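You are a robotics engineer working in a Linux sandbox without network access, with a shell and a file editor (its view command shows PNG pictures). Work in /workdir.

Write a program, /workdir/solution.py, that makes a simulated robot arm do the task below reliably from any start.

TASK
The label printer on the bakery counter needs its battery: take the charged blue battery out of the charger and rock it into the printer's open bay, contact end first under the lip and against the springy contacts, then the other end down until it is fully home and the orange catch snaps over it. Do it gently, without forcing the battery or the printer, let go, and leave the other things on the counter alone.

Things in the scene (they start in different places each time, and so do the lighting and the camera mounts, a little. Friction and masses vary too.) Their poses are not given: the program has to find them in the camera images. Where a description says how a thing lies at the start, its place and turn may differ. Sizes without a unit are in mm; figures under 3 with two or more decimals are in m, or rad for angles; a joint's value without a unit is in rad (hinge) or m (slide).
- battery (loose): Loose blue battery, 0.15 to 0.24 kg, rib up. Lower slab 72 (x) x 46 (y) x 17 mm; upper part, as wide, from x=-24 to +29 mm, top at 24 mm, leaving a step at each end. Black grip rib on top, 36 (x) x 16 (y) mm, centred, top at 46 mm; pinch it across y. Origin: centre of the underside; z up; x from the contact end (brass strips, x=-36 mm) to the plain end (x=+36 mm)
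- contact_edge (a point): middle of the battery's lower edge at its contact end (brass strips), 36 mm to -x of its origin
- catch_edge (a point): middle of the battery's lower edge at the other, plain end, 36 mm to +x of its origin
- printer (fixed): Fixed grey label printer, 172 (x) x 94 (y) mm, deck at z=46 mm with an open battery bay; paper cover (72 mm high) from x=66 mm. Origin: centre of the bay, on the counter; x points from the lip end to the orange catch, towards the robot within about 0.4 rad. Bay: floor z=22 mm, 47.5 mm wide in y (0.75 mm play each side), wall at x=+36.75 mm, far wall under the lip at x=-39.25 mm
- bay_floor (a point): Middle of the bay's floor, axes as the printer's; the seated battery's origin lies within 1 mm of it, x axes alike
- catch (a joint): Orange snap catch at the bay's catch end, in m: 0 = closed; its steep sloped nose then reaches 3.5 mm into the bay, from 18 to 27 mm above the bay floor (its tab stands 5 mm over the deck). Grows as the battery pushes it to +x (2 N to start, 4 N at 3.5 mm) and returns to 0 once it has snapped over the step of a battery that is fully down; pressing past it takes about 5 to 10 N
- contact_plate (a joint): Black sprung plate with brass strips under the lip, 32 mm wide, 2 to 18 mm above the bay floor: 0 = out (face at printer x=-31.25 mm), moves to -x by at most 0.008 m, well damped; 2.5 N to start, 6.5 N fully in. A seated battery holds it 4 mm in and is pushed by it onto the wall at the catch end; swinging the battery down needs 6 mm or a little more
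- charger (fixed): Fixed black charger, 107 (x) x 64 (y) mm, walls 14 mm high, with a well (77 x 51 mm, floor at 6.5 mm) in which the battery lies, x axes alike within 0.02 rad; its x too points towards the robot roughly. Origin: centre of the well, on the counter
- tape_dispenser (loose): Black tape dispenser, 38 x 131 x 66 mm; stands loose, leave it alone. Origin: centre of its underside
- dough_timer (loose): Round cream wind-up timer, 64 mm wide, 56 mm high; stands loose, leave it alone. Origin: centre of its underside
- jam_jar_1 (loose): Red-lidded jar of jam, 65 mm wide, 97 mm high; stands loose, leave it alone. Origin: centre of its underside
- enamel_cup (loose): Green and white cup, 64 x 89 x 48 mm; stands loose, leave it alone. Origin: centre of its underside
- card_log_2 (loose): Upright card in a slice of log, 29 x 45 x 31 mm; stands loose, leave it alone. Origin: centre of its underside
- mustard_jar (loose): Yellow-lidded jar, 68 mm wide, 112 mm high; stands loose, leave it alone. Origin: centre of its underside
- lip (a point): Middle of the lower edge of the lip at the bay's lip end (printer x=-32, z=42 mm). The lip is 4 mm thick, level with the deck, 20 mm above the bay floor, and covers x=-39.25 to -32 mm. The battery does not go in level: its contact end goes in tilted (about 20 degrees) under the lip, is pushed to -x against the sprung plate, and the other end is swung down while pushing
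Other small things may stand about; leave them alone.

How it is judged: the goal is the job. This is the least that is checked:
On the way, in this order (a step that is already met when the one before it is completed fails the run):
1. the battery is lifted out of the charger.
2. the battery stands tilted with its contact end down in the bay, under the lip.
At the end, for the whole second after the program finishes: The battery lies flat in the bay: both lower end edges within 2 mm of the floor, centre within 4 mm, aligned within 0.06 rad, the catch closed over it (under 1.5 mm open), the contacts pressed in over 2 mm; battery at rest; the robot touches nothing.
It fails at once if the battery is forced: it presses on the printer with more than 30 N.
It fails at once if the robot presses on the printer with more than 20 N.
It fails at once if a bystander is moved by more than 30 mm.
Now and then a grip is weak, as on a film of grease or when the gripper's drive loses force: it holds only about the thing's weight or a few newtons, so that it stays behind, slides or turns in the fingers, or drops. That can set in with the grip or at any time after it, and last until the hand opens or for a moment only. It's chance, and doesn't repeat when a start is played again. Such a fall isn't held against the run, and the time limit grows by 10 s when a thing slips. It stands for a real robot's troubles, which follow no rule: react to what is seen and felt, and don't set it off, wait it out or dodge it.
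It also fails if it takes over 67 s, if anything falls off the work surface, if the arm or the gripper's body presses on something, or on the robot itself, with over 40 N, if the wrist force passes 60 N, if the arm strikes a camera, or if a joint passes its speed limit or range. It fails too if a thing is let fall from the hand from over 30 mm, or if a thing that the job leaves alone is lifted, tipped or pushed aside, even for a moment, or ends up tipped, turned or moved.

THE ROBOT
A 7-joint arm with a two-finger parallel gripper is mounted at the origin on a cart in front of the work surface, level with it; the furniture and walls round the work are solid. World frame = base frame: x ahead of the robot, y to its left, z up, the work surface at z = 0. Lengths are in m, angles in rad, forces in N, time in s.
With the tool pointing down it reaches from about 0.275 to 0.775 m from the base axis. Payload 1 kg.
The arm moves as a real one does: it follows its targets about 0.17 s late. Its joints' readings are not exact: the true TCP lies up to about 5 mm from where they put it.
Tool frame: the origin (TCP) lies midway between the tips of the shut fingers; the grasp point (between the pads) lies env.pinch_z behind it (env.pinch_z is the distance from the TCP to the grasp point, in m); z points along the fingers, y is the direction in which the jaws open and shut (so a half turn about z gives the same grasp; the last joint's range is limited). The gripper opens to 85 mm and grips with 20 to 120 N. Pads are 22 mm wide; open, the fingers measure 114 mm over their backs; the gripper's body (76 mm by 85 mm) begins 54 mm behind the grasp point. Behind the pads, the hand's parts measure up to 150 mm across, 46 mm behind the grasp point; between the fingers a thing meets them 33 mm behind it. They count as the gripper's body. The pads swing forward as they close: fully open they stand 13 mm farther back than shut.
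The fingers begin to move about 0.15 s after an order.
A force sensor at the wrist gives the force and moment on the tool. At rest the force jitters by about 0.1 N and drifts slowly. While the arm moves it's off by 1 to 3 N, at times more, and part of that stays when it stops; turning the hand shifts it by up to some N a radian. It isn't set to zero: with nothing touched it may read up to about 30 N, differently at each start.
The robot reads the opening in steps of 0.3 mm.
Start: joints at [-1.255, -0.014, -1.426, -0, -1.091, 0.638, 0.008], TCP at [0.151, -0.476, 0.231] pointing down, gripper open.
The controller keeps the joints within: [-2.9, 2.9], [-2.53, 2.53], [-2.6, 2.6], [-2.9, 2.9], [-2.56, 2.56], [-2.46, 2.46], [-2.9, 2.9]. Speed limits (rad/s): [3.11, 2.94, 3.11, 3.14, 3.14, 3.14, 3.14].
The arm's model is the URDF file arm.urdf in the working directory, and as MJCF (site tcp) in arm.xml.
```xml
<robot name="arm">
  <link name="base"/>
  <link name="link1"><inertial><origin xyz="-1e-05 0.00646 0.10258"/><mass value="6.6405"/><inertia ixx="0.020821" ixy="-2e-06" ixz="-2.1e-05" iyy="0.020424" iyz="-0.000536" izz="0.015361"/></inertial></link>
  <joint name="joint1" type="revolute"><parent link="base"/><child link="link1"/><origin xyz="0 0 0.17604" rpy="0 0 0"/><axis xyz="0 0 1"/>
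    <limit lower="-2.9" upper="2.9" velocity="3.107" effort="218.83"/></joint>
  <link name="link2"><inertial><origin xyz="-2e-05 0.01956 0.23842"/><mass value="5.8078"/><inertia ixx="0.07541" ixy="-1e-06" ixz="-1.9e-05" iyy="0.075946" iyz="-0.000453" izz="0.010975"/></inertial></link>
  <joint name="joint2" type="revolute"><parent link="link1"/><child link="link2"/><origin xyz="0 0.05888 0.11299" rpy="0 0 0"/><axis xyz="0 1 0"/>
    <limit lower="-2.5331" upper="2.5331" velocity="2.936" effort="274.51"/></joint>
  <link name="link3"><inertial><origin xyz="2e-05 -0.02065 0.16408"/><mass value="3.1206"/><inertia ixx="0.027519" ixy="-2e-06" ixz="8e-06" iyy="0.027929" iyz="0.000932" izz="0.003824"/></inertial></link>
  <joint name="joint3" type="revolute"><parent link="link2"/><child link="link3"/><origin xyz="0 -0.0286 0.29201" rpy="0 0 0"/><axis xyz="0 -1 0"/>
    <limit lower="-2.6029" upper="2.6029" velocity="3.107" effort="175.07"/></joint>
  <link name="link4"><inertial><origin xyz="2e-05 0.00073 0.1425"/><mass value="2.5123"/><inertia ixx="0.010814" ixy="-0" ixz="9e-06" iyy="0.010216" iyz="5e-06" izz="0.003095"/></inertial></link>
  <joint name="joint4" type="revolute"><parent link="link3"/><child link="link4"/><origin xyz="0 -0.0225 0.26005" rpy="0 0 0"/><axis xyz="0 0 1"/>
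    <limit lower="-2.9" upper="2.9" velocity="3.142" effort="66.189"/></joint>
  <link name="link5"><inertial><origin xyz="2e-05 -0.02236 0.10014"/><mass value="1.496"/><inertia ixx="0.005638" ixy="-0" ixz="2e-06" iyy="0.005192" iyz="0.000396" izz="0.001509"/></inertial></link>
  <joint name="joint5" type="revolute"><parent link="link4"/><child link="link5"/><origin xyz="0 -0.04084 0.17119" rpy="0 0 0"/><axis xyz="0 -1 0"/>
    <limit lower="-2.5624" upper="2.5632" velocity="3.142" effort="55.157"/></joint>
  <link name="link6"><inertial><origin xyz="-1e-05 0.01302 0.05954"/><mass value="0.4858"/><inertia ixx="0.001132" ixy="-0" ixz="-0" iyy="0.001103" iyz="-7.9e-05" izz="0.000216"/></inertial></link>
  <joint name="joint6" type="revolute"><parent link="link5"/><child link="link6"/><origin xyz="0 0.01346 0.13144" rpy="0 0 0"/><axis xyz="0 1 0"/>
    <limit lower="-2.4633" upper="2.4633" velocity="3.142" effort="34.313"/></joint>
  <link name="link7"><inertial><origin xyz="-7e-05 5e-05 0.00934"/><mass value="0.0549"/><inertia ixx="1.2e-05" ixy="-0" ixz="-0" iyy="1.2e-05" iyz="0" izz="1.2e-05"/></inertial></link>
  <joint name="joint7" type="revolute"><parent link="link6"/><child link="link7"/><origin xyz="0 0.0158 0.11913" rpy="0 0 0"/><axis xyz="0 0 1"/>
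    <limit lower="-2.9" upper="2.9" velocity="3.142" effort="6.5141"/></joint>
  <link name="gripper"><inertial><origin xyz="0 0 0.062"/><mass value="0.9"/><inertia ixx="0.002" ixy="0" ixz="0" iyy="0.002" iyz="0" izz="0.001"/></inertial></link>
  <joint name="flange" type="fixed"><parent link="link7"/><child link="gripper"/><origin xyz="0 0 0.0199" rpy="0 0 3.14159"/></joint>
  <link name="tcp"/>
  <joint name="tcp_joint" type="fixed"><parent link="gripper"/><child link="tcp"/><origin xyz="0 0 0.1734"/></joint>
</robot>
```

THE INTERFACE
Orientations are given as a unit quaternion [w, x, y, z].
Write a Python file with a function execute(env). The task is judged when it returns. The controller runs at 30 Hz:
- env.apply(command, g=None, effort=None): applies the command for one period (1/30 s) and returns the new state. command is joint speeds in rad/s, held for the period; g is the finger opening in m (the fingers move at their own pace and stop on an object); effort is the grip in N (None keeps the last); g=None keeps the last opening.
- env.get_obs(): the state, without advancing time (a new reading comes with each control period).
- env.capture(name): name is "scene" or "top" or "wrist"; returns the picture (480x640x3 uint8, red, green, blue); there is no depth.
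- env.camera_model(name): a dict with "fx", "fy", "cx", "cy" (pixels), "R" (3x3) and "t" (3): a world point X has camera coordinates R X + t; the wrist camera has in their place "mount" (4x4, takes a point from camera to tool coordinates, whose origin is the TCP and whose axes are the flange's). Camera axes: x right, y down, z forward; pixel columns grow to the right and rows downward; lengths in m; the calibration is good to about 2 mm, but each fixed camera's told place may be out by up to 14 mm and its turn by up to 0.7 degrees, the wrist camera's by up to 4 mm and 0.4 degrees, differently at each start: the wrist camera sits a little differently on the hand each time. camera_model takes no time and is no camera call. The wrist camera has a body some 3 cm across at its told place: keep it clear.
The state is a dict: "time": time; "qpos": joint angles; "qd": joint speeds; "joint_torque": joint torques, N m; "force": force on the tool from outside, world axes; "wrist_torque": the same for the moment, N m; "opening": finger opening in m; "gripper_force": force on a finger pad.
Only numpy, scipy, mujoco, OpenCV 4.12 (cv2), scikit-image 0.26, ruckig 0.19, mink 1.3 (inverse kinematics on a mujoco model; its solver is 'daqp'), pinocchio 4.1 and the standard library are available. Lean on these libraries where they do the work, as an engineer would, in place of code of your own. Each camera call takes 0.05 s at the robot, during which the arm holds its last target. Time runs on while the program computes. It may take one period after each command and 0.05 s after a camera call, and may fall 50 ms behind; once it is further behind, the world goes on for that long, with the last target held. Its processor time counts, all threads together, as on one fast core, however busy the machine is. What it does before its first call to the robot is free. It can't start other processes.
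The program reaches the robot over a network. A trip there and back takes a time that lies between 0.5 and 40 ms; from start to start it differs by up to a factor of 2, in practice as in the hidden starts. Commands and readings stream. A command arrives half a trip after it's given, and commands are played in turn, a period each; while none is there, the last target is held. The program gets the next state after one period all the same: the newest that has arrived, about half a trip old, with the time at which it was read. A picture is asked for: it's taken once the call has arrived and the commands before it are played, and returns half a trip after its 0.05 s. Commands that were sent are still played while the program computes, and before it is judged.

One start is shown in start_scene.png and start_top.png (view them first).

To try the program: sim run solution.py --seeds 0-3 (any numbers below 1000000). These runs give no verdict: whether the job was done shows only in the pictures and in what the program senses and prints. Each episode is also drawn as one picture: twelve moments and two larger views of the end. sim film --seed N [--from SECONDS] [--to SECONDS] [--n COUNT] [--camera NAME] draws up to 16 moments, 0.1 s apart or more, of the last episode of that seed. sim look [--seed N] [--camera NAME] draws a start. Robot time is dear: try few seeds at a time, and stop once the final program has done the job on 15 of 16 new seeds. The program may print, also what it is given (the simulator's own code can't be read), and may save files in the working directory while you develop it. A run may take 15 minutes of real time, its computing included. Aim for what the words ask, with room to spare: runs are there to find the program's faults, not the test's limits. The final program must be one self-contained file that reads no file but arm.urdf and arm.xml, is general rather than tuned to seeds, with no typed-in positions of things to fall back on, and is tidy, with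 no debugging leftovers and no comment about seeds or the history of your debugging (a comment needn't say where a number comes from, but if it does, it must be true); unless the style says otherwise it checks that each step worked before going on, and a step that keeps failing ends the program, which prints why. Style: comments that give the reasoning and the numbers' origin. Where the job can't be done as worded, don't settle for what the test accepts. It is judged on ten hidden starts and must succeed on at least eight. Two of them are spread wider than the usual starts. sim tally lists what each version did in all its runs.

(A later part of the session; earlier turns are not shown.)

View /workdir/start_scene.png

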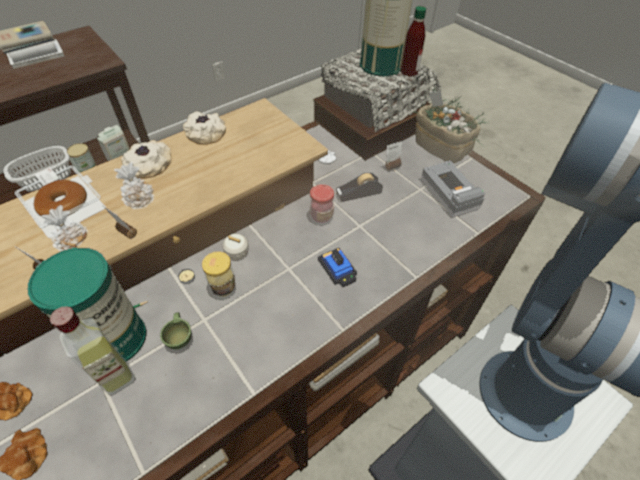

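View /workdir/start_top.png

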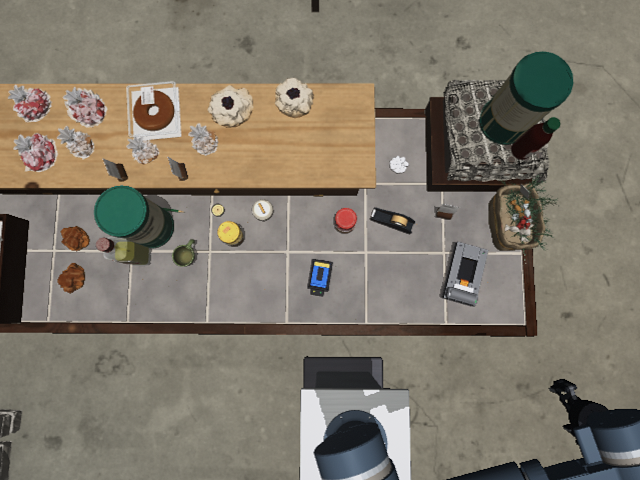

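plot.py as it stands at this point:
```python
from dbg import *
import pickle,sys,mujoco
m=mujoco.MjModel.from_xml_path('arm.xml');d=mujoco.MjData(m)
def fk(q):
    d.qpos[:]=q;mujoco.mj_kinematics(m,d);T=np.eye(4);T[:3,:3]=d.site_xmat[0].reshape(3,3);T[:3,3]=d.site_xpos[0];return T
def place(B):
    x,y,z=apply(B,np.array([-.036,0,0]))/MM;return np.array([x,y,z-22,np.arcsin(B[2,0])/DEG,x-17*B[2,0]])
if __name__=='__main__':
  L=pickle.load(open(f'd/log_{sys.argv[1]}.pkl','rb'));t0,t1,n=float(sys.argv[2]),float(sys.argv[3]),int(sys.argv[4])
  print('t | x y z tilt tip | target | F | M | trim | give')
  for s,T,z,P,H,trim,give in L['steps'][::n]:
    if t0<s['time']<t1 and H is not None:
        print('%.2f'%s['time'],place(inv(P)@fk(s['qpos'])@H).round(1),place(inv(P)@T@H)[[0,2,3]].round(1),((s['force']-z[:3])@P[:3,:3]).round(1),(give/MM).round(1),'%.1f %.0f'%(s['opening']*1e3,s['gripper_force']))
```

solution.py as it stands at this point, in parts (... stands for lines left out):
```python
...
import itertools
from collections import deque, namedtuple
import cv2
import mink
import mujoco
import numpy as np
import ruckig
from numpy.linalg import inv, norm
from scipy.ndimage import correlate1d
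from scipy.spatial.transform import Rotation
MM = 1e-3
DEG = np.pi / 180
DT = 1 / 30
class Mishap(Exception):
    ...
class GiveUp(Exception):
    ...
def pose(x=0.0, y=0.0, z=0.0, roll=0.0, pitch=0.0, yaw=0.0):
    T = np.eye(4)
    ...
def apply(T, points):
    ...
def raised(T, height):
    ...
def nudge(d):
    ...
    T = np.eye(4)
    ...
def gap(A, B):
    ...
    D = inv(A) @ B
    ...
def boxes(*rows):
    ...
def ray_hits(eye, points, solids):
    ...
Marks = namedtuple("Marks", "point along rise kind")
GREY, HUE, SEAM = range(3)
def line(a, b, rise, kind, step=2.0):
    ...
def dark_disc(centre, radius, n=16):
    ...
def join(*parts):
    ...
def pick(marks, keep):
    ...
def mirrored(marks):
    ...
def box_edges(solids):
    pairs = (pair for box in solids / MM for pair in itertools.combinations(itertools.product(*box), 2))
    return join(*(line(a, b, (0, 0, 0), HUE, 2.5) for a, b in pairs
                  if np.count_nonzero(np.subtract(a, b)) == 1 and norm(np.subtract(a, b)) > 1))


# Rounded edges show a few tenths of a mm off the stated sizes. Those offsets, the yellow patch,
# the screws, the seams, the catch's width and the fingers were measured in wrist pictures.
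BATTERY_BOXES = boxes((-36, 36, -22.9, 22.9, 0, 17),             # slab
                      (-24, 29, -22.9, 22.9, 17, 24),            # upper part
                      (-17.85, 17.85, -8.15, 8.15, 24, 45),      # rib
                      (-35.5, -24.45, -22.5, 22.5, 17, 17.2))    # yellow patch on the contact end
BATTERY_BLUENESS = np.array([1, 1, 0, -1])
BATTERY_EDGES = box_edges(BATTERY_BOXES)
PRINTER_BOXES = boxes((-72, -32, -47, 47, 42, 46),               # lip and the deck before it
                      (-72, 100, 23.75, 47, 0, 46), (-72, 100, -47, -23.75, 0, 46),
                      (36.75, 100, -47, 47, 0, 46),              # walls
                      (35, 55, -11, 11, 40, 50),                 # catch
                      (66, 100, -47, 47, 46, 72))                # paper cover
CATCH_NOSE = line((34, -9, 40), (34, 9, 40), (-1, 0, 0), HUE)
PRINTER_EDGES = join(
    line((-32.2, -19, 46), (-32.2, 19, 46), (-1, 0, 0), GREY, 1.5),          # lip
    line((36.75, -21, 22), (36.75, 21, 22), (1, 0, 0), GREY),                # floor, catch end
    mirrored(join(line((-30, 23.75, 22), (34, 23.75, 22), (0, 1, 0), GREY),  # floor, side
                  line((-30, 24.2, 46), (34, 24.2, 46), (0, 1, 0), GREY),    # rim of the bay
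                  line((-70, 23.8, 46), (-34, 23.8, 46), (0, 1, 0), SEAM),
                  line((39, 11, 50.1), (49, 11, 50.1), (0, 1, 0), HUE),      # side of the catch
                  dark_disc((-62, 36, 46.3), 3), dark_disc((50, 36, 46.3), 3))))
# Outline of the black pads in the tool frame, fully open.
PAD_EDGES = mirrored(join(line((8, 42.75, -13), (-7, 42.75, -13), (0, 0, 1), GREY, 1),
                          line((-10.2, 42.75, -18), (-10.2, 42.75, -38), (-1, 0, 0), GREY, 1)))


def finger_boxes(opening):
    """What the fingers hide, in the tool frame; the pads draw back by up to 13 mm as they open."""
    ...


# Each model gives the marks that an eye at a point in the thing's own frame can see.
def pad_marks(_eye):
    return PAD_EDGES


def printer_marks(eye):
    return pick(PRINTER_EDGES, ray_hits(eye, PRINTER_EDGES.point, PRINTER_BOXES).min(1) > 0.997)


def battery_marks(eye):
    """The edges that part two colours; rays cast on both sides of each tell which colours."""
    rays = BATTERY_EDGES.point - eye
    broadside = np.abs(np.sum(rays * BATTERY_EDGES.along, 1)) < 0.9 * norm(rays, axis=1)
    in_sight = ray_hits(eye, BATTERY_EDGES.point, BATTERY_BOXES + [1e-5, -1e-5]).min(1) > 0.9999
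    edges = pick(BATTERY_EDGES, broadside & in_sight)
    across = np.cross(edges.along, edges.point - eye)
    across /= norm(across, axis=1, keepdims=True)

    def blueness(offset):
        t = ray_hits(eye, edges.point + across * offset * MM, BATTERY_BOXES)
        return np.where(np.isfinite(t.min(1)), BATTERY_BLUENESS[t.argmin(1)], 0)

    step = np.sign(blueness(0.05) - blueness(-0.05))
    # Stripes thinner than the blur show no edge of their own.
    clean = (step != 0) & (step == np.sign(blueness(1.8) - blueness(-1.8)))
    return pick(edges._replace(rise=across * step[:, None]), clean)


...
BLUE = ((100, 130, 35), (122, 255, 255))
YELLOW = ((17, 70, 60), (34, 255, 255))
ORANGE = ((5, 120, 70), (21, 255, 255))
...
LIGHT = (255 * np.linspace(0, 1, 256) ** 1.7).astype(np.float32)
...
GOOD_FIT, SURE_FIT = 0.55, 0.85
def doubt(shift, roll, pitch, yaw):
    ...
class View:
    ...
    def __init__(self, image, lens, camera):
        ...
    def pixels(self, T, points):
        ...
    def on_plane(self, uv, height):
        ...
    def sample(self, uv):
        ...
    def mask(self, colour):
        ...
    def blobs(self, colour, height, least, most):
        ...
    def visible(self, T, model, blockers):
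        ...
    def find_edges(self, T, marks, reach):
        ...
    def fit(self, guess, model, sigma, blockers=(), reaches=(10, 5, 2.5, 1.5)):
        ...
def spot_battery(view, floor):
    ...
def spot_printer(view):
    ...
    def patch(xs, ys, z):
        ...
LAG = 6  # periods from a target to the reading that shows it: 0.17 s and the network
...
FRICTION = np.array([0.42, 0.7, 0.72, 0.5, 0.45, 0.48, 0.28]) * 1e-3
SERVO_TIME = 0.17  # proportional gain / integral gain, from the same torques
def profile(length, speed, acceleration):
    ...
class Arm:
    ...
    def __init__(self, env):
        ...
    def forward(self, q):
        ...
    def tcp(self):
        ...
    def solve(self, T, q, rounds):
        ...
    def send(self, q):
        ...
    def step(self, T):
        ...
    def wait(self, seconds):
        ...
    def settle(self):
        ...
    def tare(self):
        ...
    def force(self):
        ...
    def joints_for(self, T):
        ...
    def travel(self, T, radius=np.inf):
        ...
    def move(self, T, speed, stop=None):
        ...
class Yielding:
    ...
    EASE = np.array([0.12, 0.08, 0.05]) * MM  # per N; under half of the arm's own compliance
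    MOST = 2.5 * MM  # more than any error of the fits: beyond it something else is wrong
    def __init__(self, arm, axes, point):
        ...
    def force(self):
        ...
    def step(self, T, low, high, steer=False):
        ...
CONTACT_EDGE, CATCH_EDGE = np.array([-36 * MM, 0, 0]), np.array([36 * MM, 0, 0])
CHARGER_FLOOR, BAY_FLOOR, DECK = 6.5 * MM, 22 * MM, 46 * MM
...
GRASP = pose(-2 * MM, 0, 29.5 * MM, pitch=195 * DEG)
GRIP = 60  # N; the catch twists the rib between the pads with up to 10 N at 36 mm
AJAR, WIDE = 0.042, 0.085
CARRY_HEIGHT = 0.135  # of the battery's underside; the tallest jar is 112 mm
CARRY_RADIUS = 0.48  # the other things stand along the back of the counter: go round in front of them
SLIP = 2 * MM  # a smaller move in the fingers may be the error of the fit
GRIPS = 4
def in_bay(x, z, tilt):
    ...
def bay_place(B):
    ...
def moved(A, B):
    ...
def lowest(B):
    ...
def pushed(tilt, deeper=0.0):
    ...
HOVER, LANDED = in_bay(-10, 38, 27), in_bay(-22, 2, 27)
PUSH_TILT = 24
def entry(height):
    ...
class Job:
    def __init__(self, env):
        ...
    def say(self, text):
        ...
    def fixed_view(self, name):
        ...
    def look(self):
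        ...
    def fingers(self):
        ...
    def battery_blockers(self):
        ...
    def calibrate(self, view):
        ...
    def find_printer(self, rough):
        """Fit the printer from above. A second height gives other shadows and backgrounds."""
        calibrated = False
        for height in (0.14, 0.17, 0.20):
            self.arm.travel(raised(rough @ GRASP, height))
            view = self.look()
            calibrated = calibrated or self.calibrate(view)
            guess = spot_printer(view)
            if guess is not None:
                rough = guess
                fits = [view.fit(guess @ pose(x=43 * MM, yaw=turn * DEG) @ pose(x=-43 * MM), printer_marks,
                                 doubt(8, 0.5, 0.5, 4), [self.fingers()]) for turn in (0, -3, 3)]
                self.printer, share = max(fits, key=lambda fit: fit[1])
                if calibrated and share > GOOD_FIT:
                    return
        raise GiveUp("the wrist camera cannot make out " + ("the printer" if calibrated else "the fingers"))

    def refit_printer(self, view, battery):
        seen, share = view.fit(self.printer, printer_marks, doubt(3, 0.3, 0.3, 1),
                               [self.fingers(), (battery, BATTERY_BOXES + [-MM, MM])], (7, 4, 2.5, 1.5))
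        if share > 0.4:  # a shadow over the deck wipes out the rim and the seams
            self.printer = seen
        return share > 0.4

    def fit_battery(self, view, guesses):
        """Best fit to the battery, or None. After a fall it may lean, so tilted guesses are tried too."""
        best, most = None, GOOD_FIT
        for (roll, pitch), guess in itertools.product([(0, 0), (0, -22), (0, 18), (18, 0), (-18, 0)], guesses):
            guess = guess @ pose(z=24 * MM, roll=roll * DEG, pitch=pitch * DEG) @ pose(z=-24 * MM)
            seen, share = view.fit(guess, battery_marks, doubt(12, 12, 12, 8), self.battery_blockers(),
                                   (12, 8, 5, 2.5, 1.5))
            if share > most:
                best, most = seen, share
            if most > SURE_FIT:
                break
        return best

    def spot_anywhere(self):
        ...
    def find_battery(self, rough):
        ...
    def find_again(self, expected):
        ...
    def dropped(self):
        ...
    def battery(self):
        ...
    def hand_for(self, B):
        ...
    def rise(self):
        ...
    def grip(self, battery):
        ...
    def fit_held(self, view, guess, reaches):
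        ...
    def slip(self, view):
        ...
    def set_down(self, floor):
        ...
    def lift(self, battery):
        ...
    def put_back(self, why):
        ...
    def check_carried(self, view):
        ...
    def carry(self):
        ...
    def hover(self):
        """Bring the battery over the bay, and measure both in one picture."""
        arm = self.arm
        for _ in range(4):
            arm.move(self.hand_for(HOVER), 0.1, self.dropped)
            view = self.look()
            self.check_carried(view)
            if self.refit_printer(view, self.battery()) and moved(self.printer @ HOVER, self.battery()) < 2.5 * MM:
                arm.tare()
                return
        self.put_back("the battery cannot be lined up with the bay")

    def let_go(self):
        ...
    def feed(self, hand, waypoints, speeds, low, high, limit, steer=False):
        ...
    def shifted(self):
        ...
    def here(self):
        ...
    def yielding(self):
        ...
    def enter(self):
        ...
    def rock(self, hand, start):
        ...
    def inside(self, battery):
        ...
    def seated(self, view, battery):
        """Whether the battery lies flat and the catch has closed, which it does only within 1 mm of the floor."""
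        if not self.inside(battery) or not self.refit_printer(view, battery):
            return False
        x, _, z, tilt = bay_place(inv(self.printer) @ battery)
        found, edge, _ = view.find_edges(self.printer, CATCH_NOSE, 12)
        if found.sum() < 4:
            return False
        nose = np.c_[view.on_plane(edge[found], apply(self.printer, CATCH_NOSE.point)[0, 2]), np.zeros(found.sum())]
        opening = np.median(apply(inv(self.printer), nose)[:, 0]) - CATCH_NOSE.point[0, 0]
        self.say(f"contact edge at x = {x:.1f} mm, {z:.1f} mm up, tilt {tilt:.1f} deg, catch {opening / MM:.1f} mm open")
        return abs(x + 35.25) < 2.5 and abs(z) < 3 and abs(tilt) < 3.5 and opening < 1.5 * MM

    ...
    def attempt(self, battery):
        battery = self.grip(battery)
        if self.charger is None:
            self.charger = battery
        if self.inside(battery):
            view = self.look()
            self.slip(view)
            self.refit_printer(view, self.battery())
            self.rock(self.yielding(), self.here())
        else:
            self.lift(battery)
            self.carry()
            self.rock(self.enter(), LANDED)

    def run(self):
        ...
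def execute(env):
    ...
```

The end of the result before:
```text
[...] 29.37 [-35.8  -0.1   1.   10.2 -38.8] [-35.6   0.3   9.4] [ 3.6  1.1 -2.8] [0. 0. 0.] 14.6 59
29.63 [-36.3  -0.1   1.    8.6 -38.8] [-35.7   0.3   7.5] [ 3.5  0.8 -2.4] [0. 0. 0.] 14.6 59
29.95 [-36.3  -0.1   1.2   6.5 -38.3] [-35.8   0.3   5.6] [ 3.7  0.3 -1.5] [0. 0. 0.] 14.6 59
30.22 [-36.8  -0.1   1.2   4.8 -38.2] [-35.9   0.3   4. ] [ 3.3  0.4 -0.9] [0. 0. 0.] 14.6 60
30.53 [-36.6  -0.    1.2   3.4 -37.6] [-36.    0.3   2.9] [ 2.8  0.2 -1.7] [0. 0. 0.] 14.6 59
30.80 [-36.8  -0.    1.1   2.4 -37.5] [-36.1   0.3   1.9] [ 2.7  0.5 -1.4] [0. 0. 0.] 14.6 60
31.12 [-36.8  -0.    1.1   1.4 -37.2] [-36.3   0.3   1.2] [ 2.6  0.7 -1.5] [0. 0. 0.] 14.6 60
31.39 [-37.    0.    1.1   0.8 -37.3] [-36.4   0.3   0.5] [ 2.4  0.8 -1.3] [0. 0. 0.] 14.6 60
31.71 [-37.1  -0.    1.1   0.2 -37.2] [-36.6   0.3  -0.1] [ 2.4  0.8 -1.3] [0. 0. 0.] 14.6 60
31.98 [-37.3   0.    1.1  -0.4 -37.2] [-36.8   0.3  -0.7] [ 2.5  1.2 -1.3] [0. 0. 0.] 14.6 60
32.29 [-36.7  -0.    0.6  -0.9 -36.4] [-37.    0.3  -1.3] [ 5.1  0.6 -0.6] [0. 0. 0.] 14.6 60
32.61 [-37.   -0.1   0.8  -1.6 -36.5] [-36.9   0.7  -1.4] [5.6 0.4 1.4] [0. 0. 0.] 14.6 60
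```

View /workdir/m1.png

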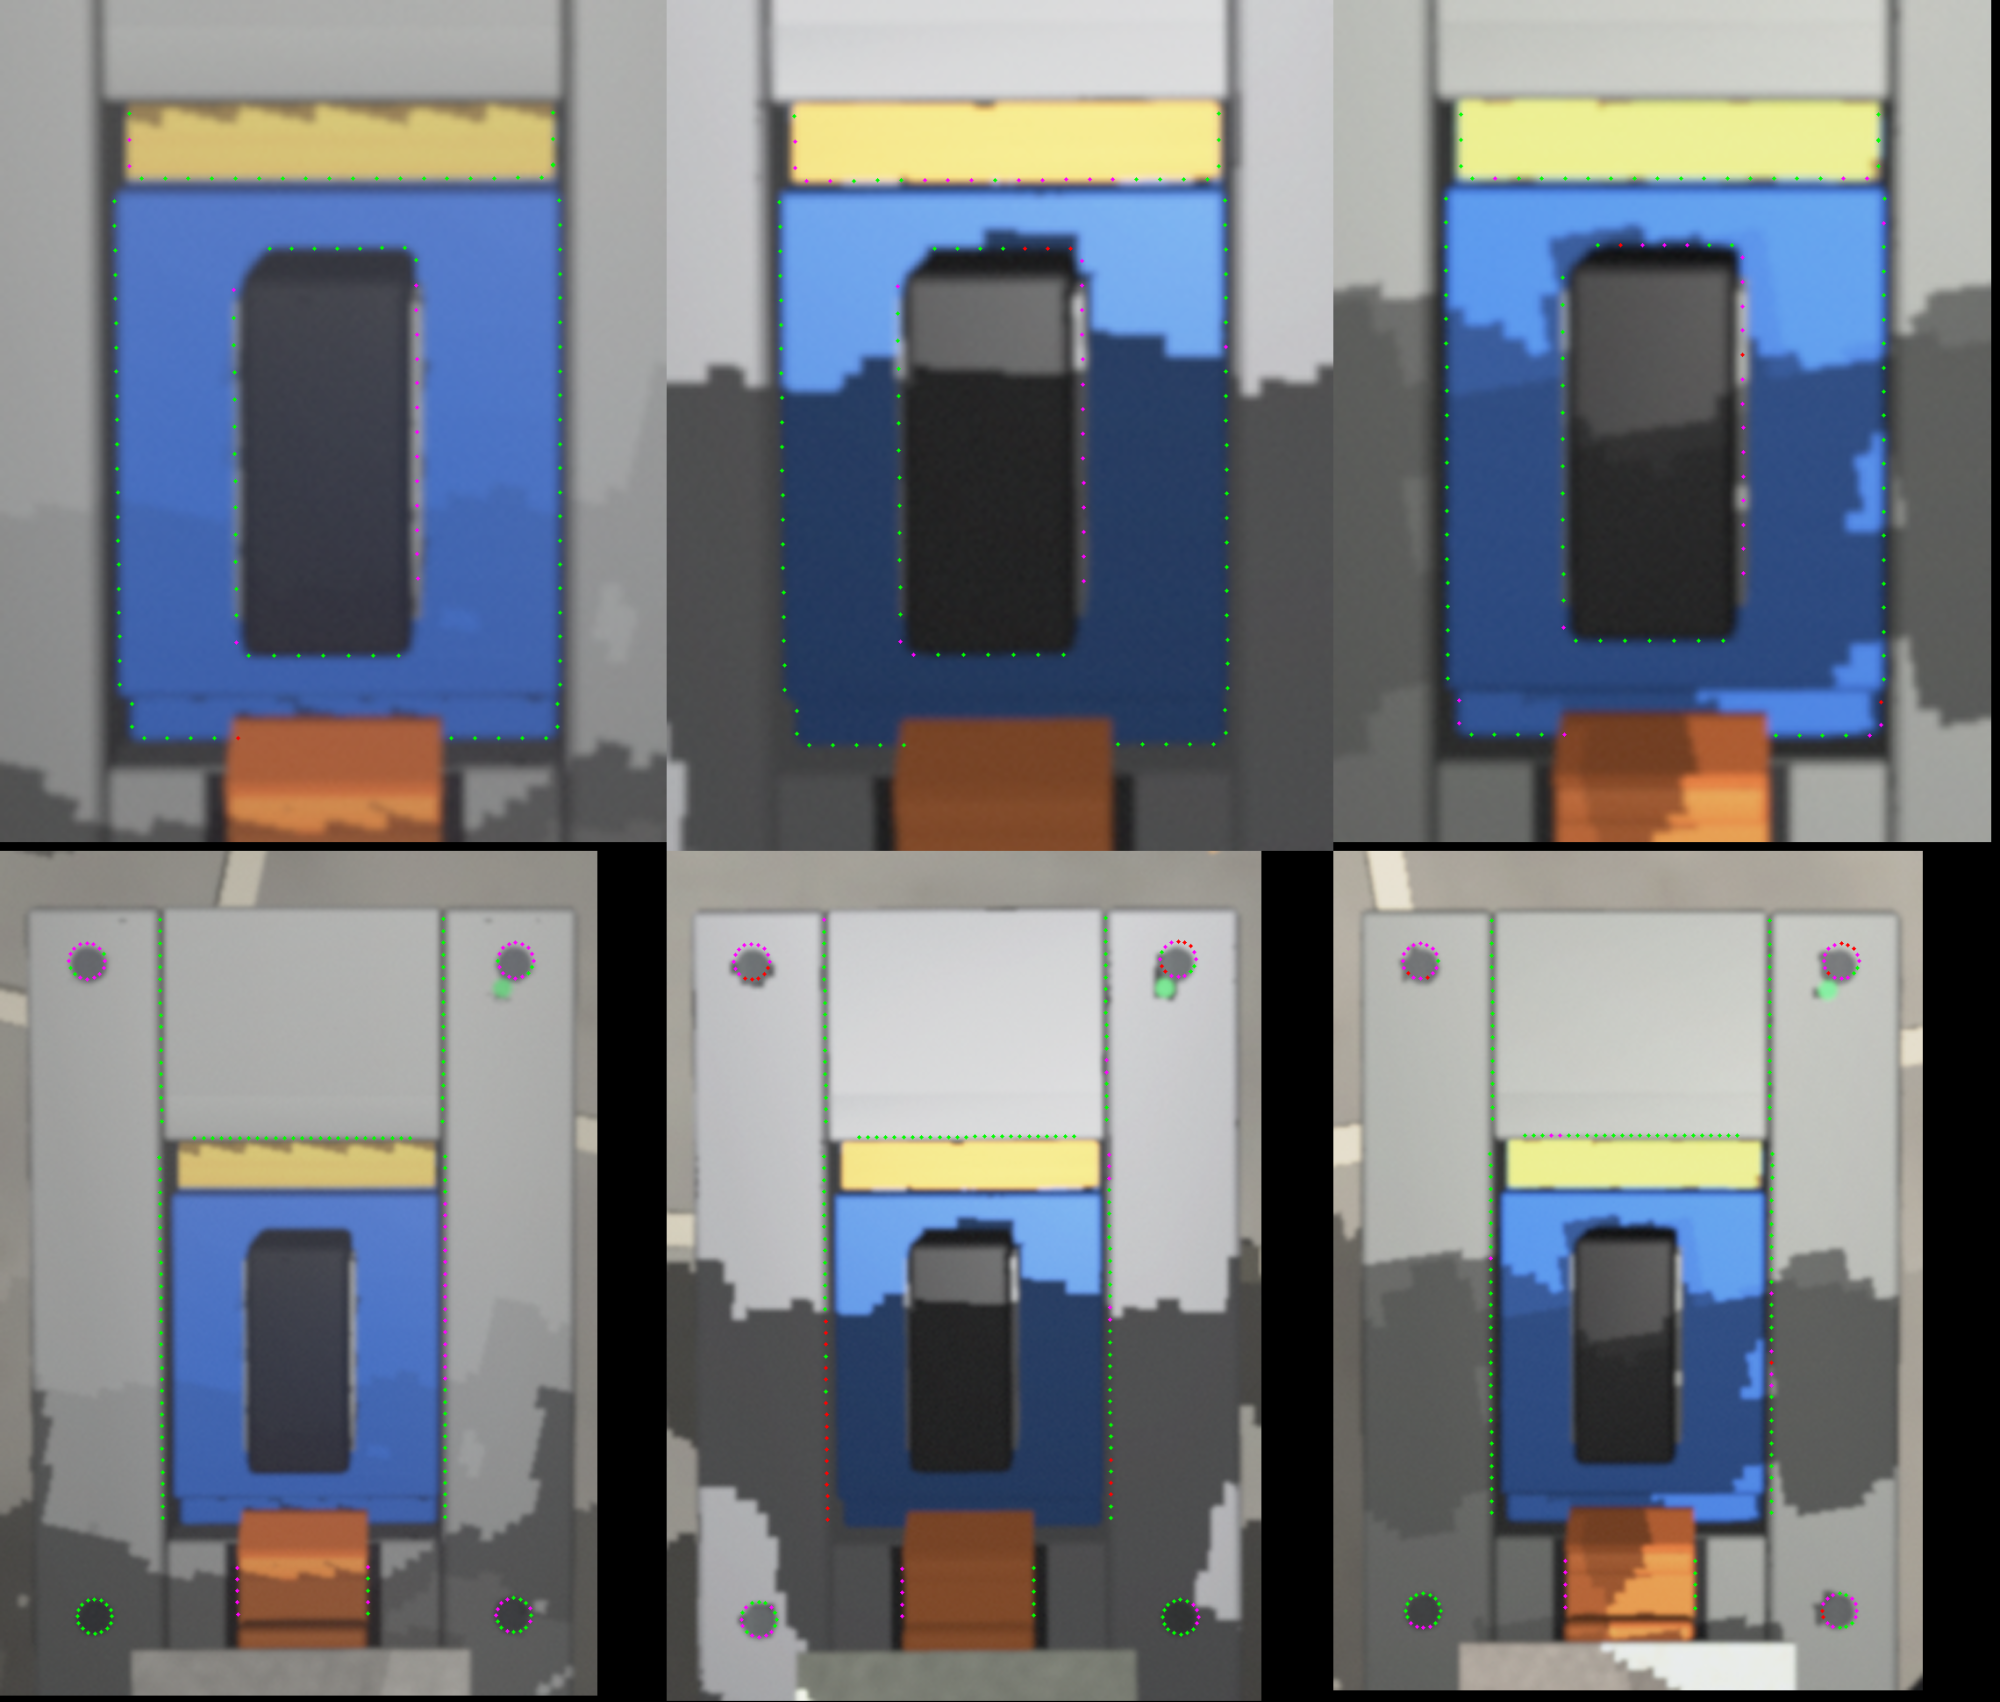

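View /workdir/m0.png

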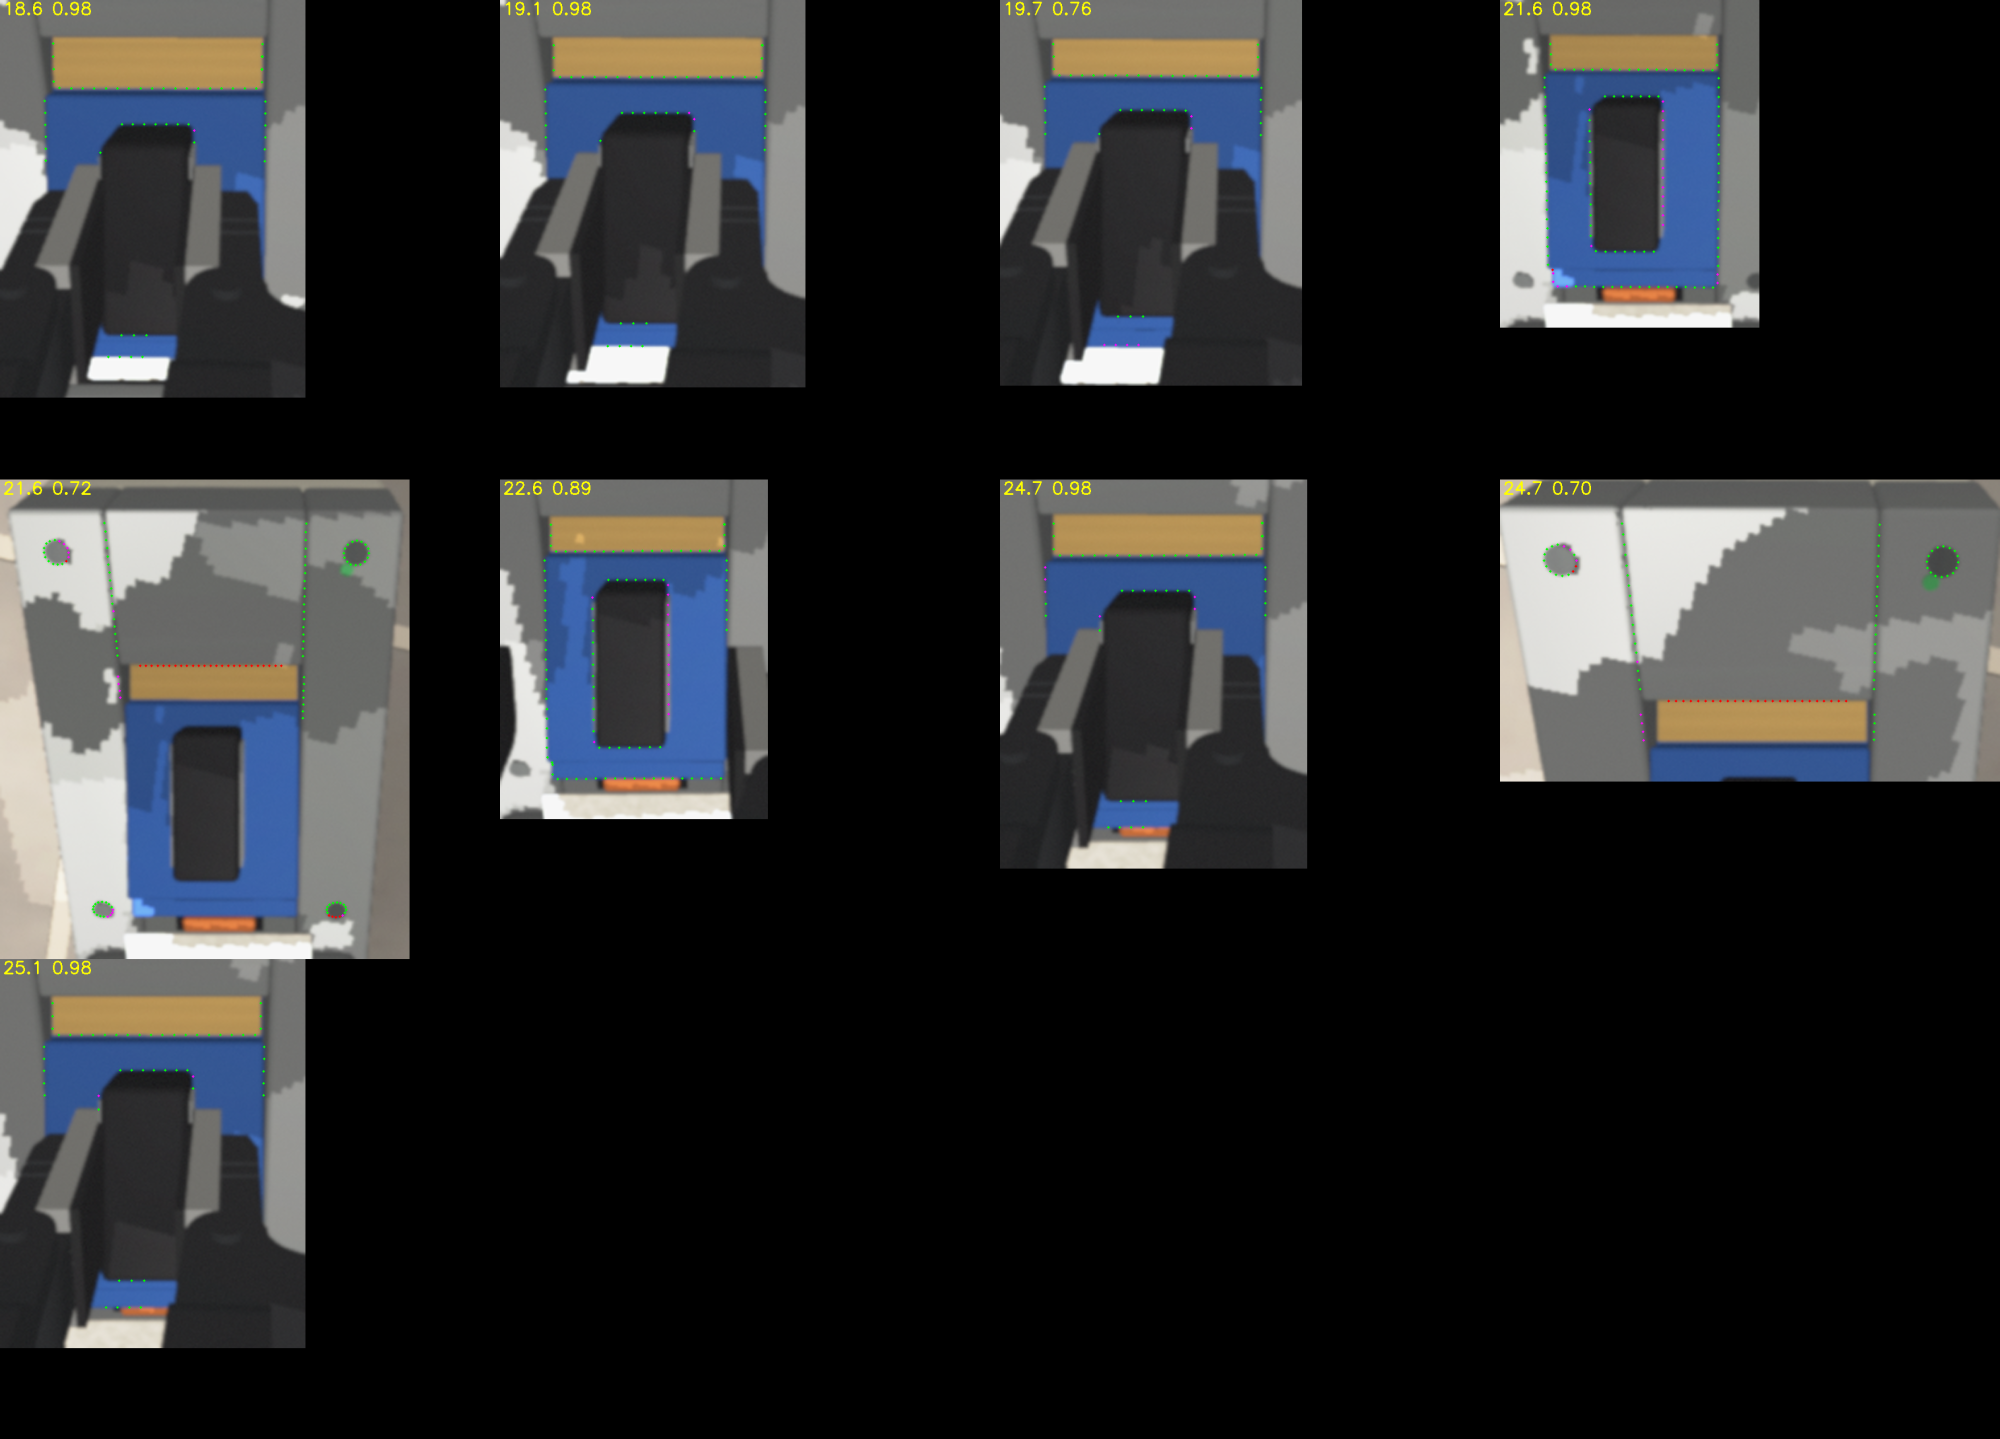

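```bash
cd /workdir; python - <<'E'
s=open('solution.py').read()
def rep(a,b):
    global s
    assert s.count(a)==1,(s.count(a),a);s=s.replace(a,b)
def between(a,b,new):
    global s
    i=s.index(a);j=s.index(b,i);s=s[:i]+new+s[j:]
between("PRINTER_EDGES = join(","# Outline of the black",'''DECK_EDGES = mirrored(join(line((-70, 23.8, 46), (-34, 23.8, 46), (0, 1, 0), SEAM),
                           line((39, 11, 50.1), (49, 11, 50.1), (0, 1, 0), HUE),           # side of the catch
                           dark_disc((-62, 36, 46.3), 3), dark_disc((50, 36, 46.3), 3)))   # screws
EMPTY_BAY_EDGES = join(DECK_EDGES,
                       line((-32.2, -19, 46), (-32.2, 19, 46), (-1, 0, 0), GREY, 1.5),     # lip
                       line((36.75, -21, 22), (36.75, 21, 22), (1, 0, 0), GREY),           # end of the floor
                       mirrored(line((-30, 23.75, 22), (34, 23.75, 22), (0, 1, 0), GREY)),  # its sides
                       mirrored(line((-30, 24.2, 46), (34, 24.2, 46), (0, 1, 0), GREY)))   # rim
# With the battery in, the lip shows against the yellow patch, and the rim merges with the dark gap.
FILLED_BAY_EDGES = join(DECK_EDGES, line((-32.1, -19, 46), (-32.1, 19, 46), (-1, 0, 0), HUE, 1.5))
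''')
rep('''def printer_marks(eye):
    return pick(PRINTER_EDGES, ray_hits(eye, PRINTER_EDGES.point, PRINTER_BOXES).min(1) > 0.997)
''','''def printer_marks(eye):
    return pick(EMPTY_BAY_EDGES, ray_hits(eye, EMPTY_BAY_EDGES.point, PRINTER_BOXES).min(1) > 0.997)


def filled_printer_marks(_eye):
    return FILLED_BAY_EDGES
''')
rep('''        seen, share = view.fit(self.printer, printer_marks, doubt(3, 0.3, 0.3, 1),
''','''        marks = filled_printer_marks if self.inside(battery) else printer_marks
        seen, share = view.fit(self.printer, marks, doubt(3, 0.3, 0.3, 1),
''')
rep('''            self.refit_printer(view, self.battery())
            self.rock(''','''            self.refit_printer(view, self.battery())
            # The closing pads have pressed the contact edge onto the floor: that beats the fit's depth.
            height = bay_place(inv(self.printer) @ self.battery())[2]
            self.printer = raised(self.printer, np.clip(height, -2, 1) * MM)
            self.rock(''')
rep("abs(z) < 3 and","z < 3 and")
open('solution.py','w').write(s)
E
cat > t12.py <<'E'
from plot import *
import solution as S,glob
for fn in sorted(glob.glob('d/log_*')):
    L=pickle.load(open(fn,'rb'));P=[f for f in L['fits'] if 'printer_marks' in f['model']][-1];B=[f for f in L['fits'] if f['model']=='battery_marks'][-1]
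    v=S.View(L['imgs'][P['img']],L['lens'],P['cam']);T,sh=v.fit(P['guess'],S.filled_printer_marks,S.doubt(3,.3,.3,1),P['blockers'],(7,4,2.5,1.5));print(fn,place(inv(T)@B['T']),round(sh,2))
E
python t12.py
cat > fault.py <<'E'

# ---- development fault injection
PLAN=%s
_ex2=execute
def execute(env):
    tag=hashlib.md5(np.array(env.camera_model('top')['t']).tobytes()).hexdigest()[:4]
    kind,cond,g,n=PLAN[tag];st=dict(left=None)
    class W:
        def __getattr__(s,k): return getattr(env,k)
        def apply(s,v,gg=None,e=None):
            if st['left'] is None and JOB.held is not None:
                B=JOB.battery();x,y,z,tilt=bay_place(inv(JOB.printer)@B);dc=norm((B-JOB.charger)[:2,3])/MM if JOB.charger is not None else 0;dp=norm((B-JOB.printer)[:2,3])/MM
                if eval(cond,dict(x=x,y=y,z=z,tilt=tilt,dc=dc,dp=dp)): st['left']=n;JOB.say('  INJECT '+kind)
            if st['left']: st['left']-=1;gg=g
            return env.apply(v,gg,e)
    _ex2(W())
E
python - <<'E'
plan={'9d63':('drop mid carry','dc>150',.02,6),'d0bb':('drop over printer','dp<25',.02,6),'e851':('slide in carry','dc>200',.0158,2),'d37f':('drop at hover','dp<40 and z<42',.02,6),'cd63':('loose in swing','dp<20 and z<3 and tilt<14',.0162,25),'8344':('stay behind','True',.0165,25)}
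open('dev.py','w').write(open('solution.py').read()+open('hook.py').read().replace("d/log_","d/flt_")+open('fault.py').read()%repr(plan))
E
sim run dev.py --seeds 3-7; sim run dev.py --seeds 9
```

```text
d/log_0325.pkl [-35.    -0.35  -0.98   0.15 -35.05] 0.99
d/log_8344.pkl [-35.37   0.57  -1.07  -0.14 -35.33] 0.95
d/log_9b82.pkl [-35.32  -0.37  -0.53  -0.03 -35.31] 0.99
d/log_9d63.pkl [-35.26   0.39  -0.53  -0.14 -35.22] 0.91
d/log_b2df.pkl [-35.36   0.7   -0.62  -0.13 -35.32] 0.96
d/log_bc4c.pkl [-35.03  -0.51  -0.96   0.07 -35.05] 0.97
d/log_cd63.pkl [-35.15   0.28  -0.33   0.09 -35.17] 0.9
d/log_d0bb.pkl [-35.21  -0.51  -1.02   0.08 -35.23] 0.94
d/log_d37f.pkl [-35.28  -0.57  -1.07   0.2  -35.34] 0.99
d/log_d5be.pkl [-35.37  -0.03  -0.34  -0.27 -35.28] 0.94
d/log_e851.pkl [-35.12   0.38  -1.3    0.03 -35.13] 0.92
seed 3: ran (41.79 s, 0.05 s of it while the program computed)
  peaks (forces smoothed over 0.04 s; joint_speed as a share of its limit): {'wrist_N': 10.03, 'joint_speed': 0.5}
  printed:
    tag 9d63
      8.3 s    slip 1.29 [-0.67 -1.01  0.26] [-0.04  0.05 -0.1 ] op 14.6 gf 61
     10.3 s    INJECT drop mid carry
     11.8 s    slip inf [ 0.  0. -0.] [ 0.  0. -0.] op 0.0 gf 0
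     11.8 s  the battery slipped on the way
     40.4 s  contact edge at x = -35.1 mm, -0.8 mm up, tilt -0.1 deg, catch -0.7 mm open
     40.4 s  the battery is in and the catch is closed
    pa2:0.97 pr2:0.90 pr2:0.90 pr2:0.90 ba4:0.91 ba5:0.88 ba8:0.96 ba16:0.97 ba17:0.83 ba20:0.95 ba23:0.98 ba25:0.99 pr25:0.77 ba25:0.99 pr25:0.75 ba40:0.87 fi40:0.91
    peak (7.375, np.float64(10.641962090473822)) mount [ 0.13 -1.73  1.42]
seed 4: ran (34.28 s)
  peaks (forces smoothed over 0.04 s; joint_speed as a share of its limit): {'wrist_N': 7.96, 'joint_speed': 0.46}
  printed:
    tag d0bb
     13.6 s    INJECT drop over printer
     14.3 s    slip inf [0. 0. 0.] [-0. -0. -0.] op 0.0 gf 0
     14.3 s  the battery slipped on the way
     18.3 s  contact edge at x = -15.4 mm, -1.0 mm up, tilt 27.5 deg, catch 3.0 mm open
     33.0 s  contact edge at x = -35.2 mm, -0.2 mm up, tilt 0.1 deg, catch -0.4 mm open
     33.0 s  the battery is in and the catch is closed
    pa3:0.99 pr3:0.75 pr3:0.75 pr3:0.75 ba5:0.93 ba6:0.89 ba9:0.99 ba13:0.99 ba18:0.36 ba18:0.60 ba18:0.89 fi18:0.86 ba20:0.91 ba22:1.00 fi22:0.68 ba33:0.92 fi33:0.93
    peak (8.3333, np.float64(7.848741993731759)) mount [ 0.16 -0.06 -3.09]
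seed 5: ran (31.14 s, 0.07 s of it while the program computed)
  peaks (forces smoothed over 0.04 s; joint_speed as a share of its limit): {'wrist_N': 9.59, 'joint_speed': 0.46}
  printed:
    tag e851
     10.5 s    INJECT slide in carry
     29.8 s  contact edge at x = -35.2 mm, -1.1 mm up, tilt -0.2 deg, catch -0.4 mm open
     29.8 s  the battery is in and the catch is closed
    pa2:1.00 pr2:0.78 pr2:0.78 pr2:0.78 ba4:0.89 ba6:0.89 ba8:0.98 ba13:0.98 ba14:0.98 pr14:0.97 ba15:0.98 pr15:0.95 ba30:0.86 fi30:0.92
    peak (7.375, np.float64(9.196789730976795)) mount [-0.64  1.82 -1.28]
seed 6: ran (47.59 s)
  peaks (forces smoothed over 0.04 s; joint_speed as a share of its limit): {'wrist_N': 8.85, 'joint_speed': 0.35}
  printed:
    tag d37f
      8.8 s    slip 15.56 [  2.12  -0.04 -15.25] [0.   0.26 0.22] op 14.6 gf 15
      9.1 s  the battery slipped as it was lifted
     14.8 s    slip 15.48 [ -0.93  -0.13 -15.42] [-0.02  0.06  0.35] op 15.6 gf 4
     14.9 s  the battery slipped as it was lifted
     25.1 s    INJECT drop at hover
     25.5 s    slip inf [0. 0. 0.] [ 0. -0.  0.] op 16.5 gf 0
     28.6 s    slip inf [0. 0. 0.] [ 0. -0.  0.] op 0.0 gf 0
     29.1 s  the battery slipped on the way
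     32.8 s  contact edge at x = -21.3 mm, -2.3 mm up, tilt 25.0 deg, catch 1.8 mm open
     36.5 s    slip 1.05 [-0.28 -0.56  0.65] [0.02 0.19 0.15] op 14.6 gf 60
     46.3 s  contact edge at x = -35.5 mm, -0.9 mm up, tilt -0.5 deg, catch -0.5 mm open
     46.3 s  the battery is in and the catch is closed
    pa3:1.00 pr3:0.76 pr3:0.76 pr3:0.77 ba5:0.97 ba6:0.89 ba9:1.00 ba11:0.92 ba12:0.91 ba15:0.64 ba15:0.98 ba17:0.90 ba18:0.90 ba21:1.00 ba24:0.99 ba26:0.09 ba26:0.20 ba26:0.22 ba26:0.30 ba26:0.09 ba26:0.28 ba33:0.38 ba33:0.54 ba33:0.92 fi33:0.83 ba34:0.88 ba36:0.98 fi36:0.97 ba46:0.87 fi46:1.00
    peak (19.7417, np.float64(9.15512262667677)) mount [-0.99 -2.44  2.49]
seed 7: ran (27.76 s, 0.05 s of it while the program computed)
  peaks (forces smoothed over 0.04 s; joint_speed as a share of its limit): {'wrist_N': 8.71, 'joint_speed': 0.34}
  printed:
    tag cd63
     23.6 s    INJECT loose in swing
     24.5 s    slip 12.75 [ 4.98  0.16 -8.52] [-0.04  5.22  0.22] op 16.2 gf 0
     24.5 s  the battery slipped in the bay
     26.4 s  contact edge at x = -34.4 mm, -1.7 mm up, tilt 1.5 deg, catch -0.1 mm open
     26.4 s  the battery is in and the catch is closed
    pa2:0.99 pr2:0.87 pr2:0.87 pr2:0.87 ba4:0.98 ba5:0.90 ba8:0.95 ba12:1.00 ba13:0.99 pr13:0.88 ba14:0.99 pr14:0.86 ba24:0.31 ba25:0.29 ba25:0.93 ba26:0.97 fi26:0.86
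    peak (7.3417, np.float64(8.821291607086058)) mount [ 1.36 -2.02  0.44]
seed 3 drawn, picture: /workdir/pics/film_19_3.png
seed 4 drawn, picture: /workdir/pics/film_19_4.png
seed 5 drawn, picture: /workdir/pics/film_19_5.png
seed 6 drawn, picture: /workdir/pics/film_19_6.png
seed 7 drawn, picture: /workdir/pics/film_19_7.png
5 run
seed 9: ran (42.58 s, 0.07 s of it while the program computed)
  peaks (forces smoothed over 0.04 s; joint_speed as a share of its limit): {'wrist_N': 13.59, 'joint_speed': 0.35}
  printed:
    tag 8344
      6.9 s    INJECT stay behind
      8.0 s    slip 15.48 [ -0.08  -0.11 -15.45] [-0.    0.04  0.02] op 10.7 gf 59
      8.2 s  the battery slipped as it was lifted
     13.9 s    slip 3.61 [-0.61  0.57 -2.82] [-0.03  1.12 -0.09] op 14.3 gf 65
     15.5 s  the battery slipped as it was lifted
     41.2 s  contact edge at x = -35.4 mm, -1.0 mm up, tilt -0.2 deg, catch -0.2 mm open
     41.2 s  the battery is in and the catch is closed
    pa2:1.00 pr2:0.77 pr2:0.78 pr2:0.77 ba4:0.92 ba5:0.90 ba8:0.68 ba8:0.97 ba10:0.89 ba11:0.90 ba14:1.00 ba17:0.89 ba18:0.89 ba21:0.98 ba24:0.99 ba26:0.99 pr26:0.81 ba27:0.98 pr27:0.82 ba35:0.83 ba41:0.88 fi41:0.94
    peak (13.025, np.float64(13.75043538324393)) mount [-1.32 -1.78  0.54]
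seed 9 drawn, picture: /workdir/pics/film_20_9.png
1 run
```

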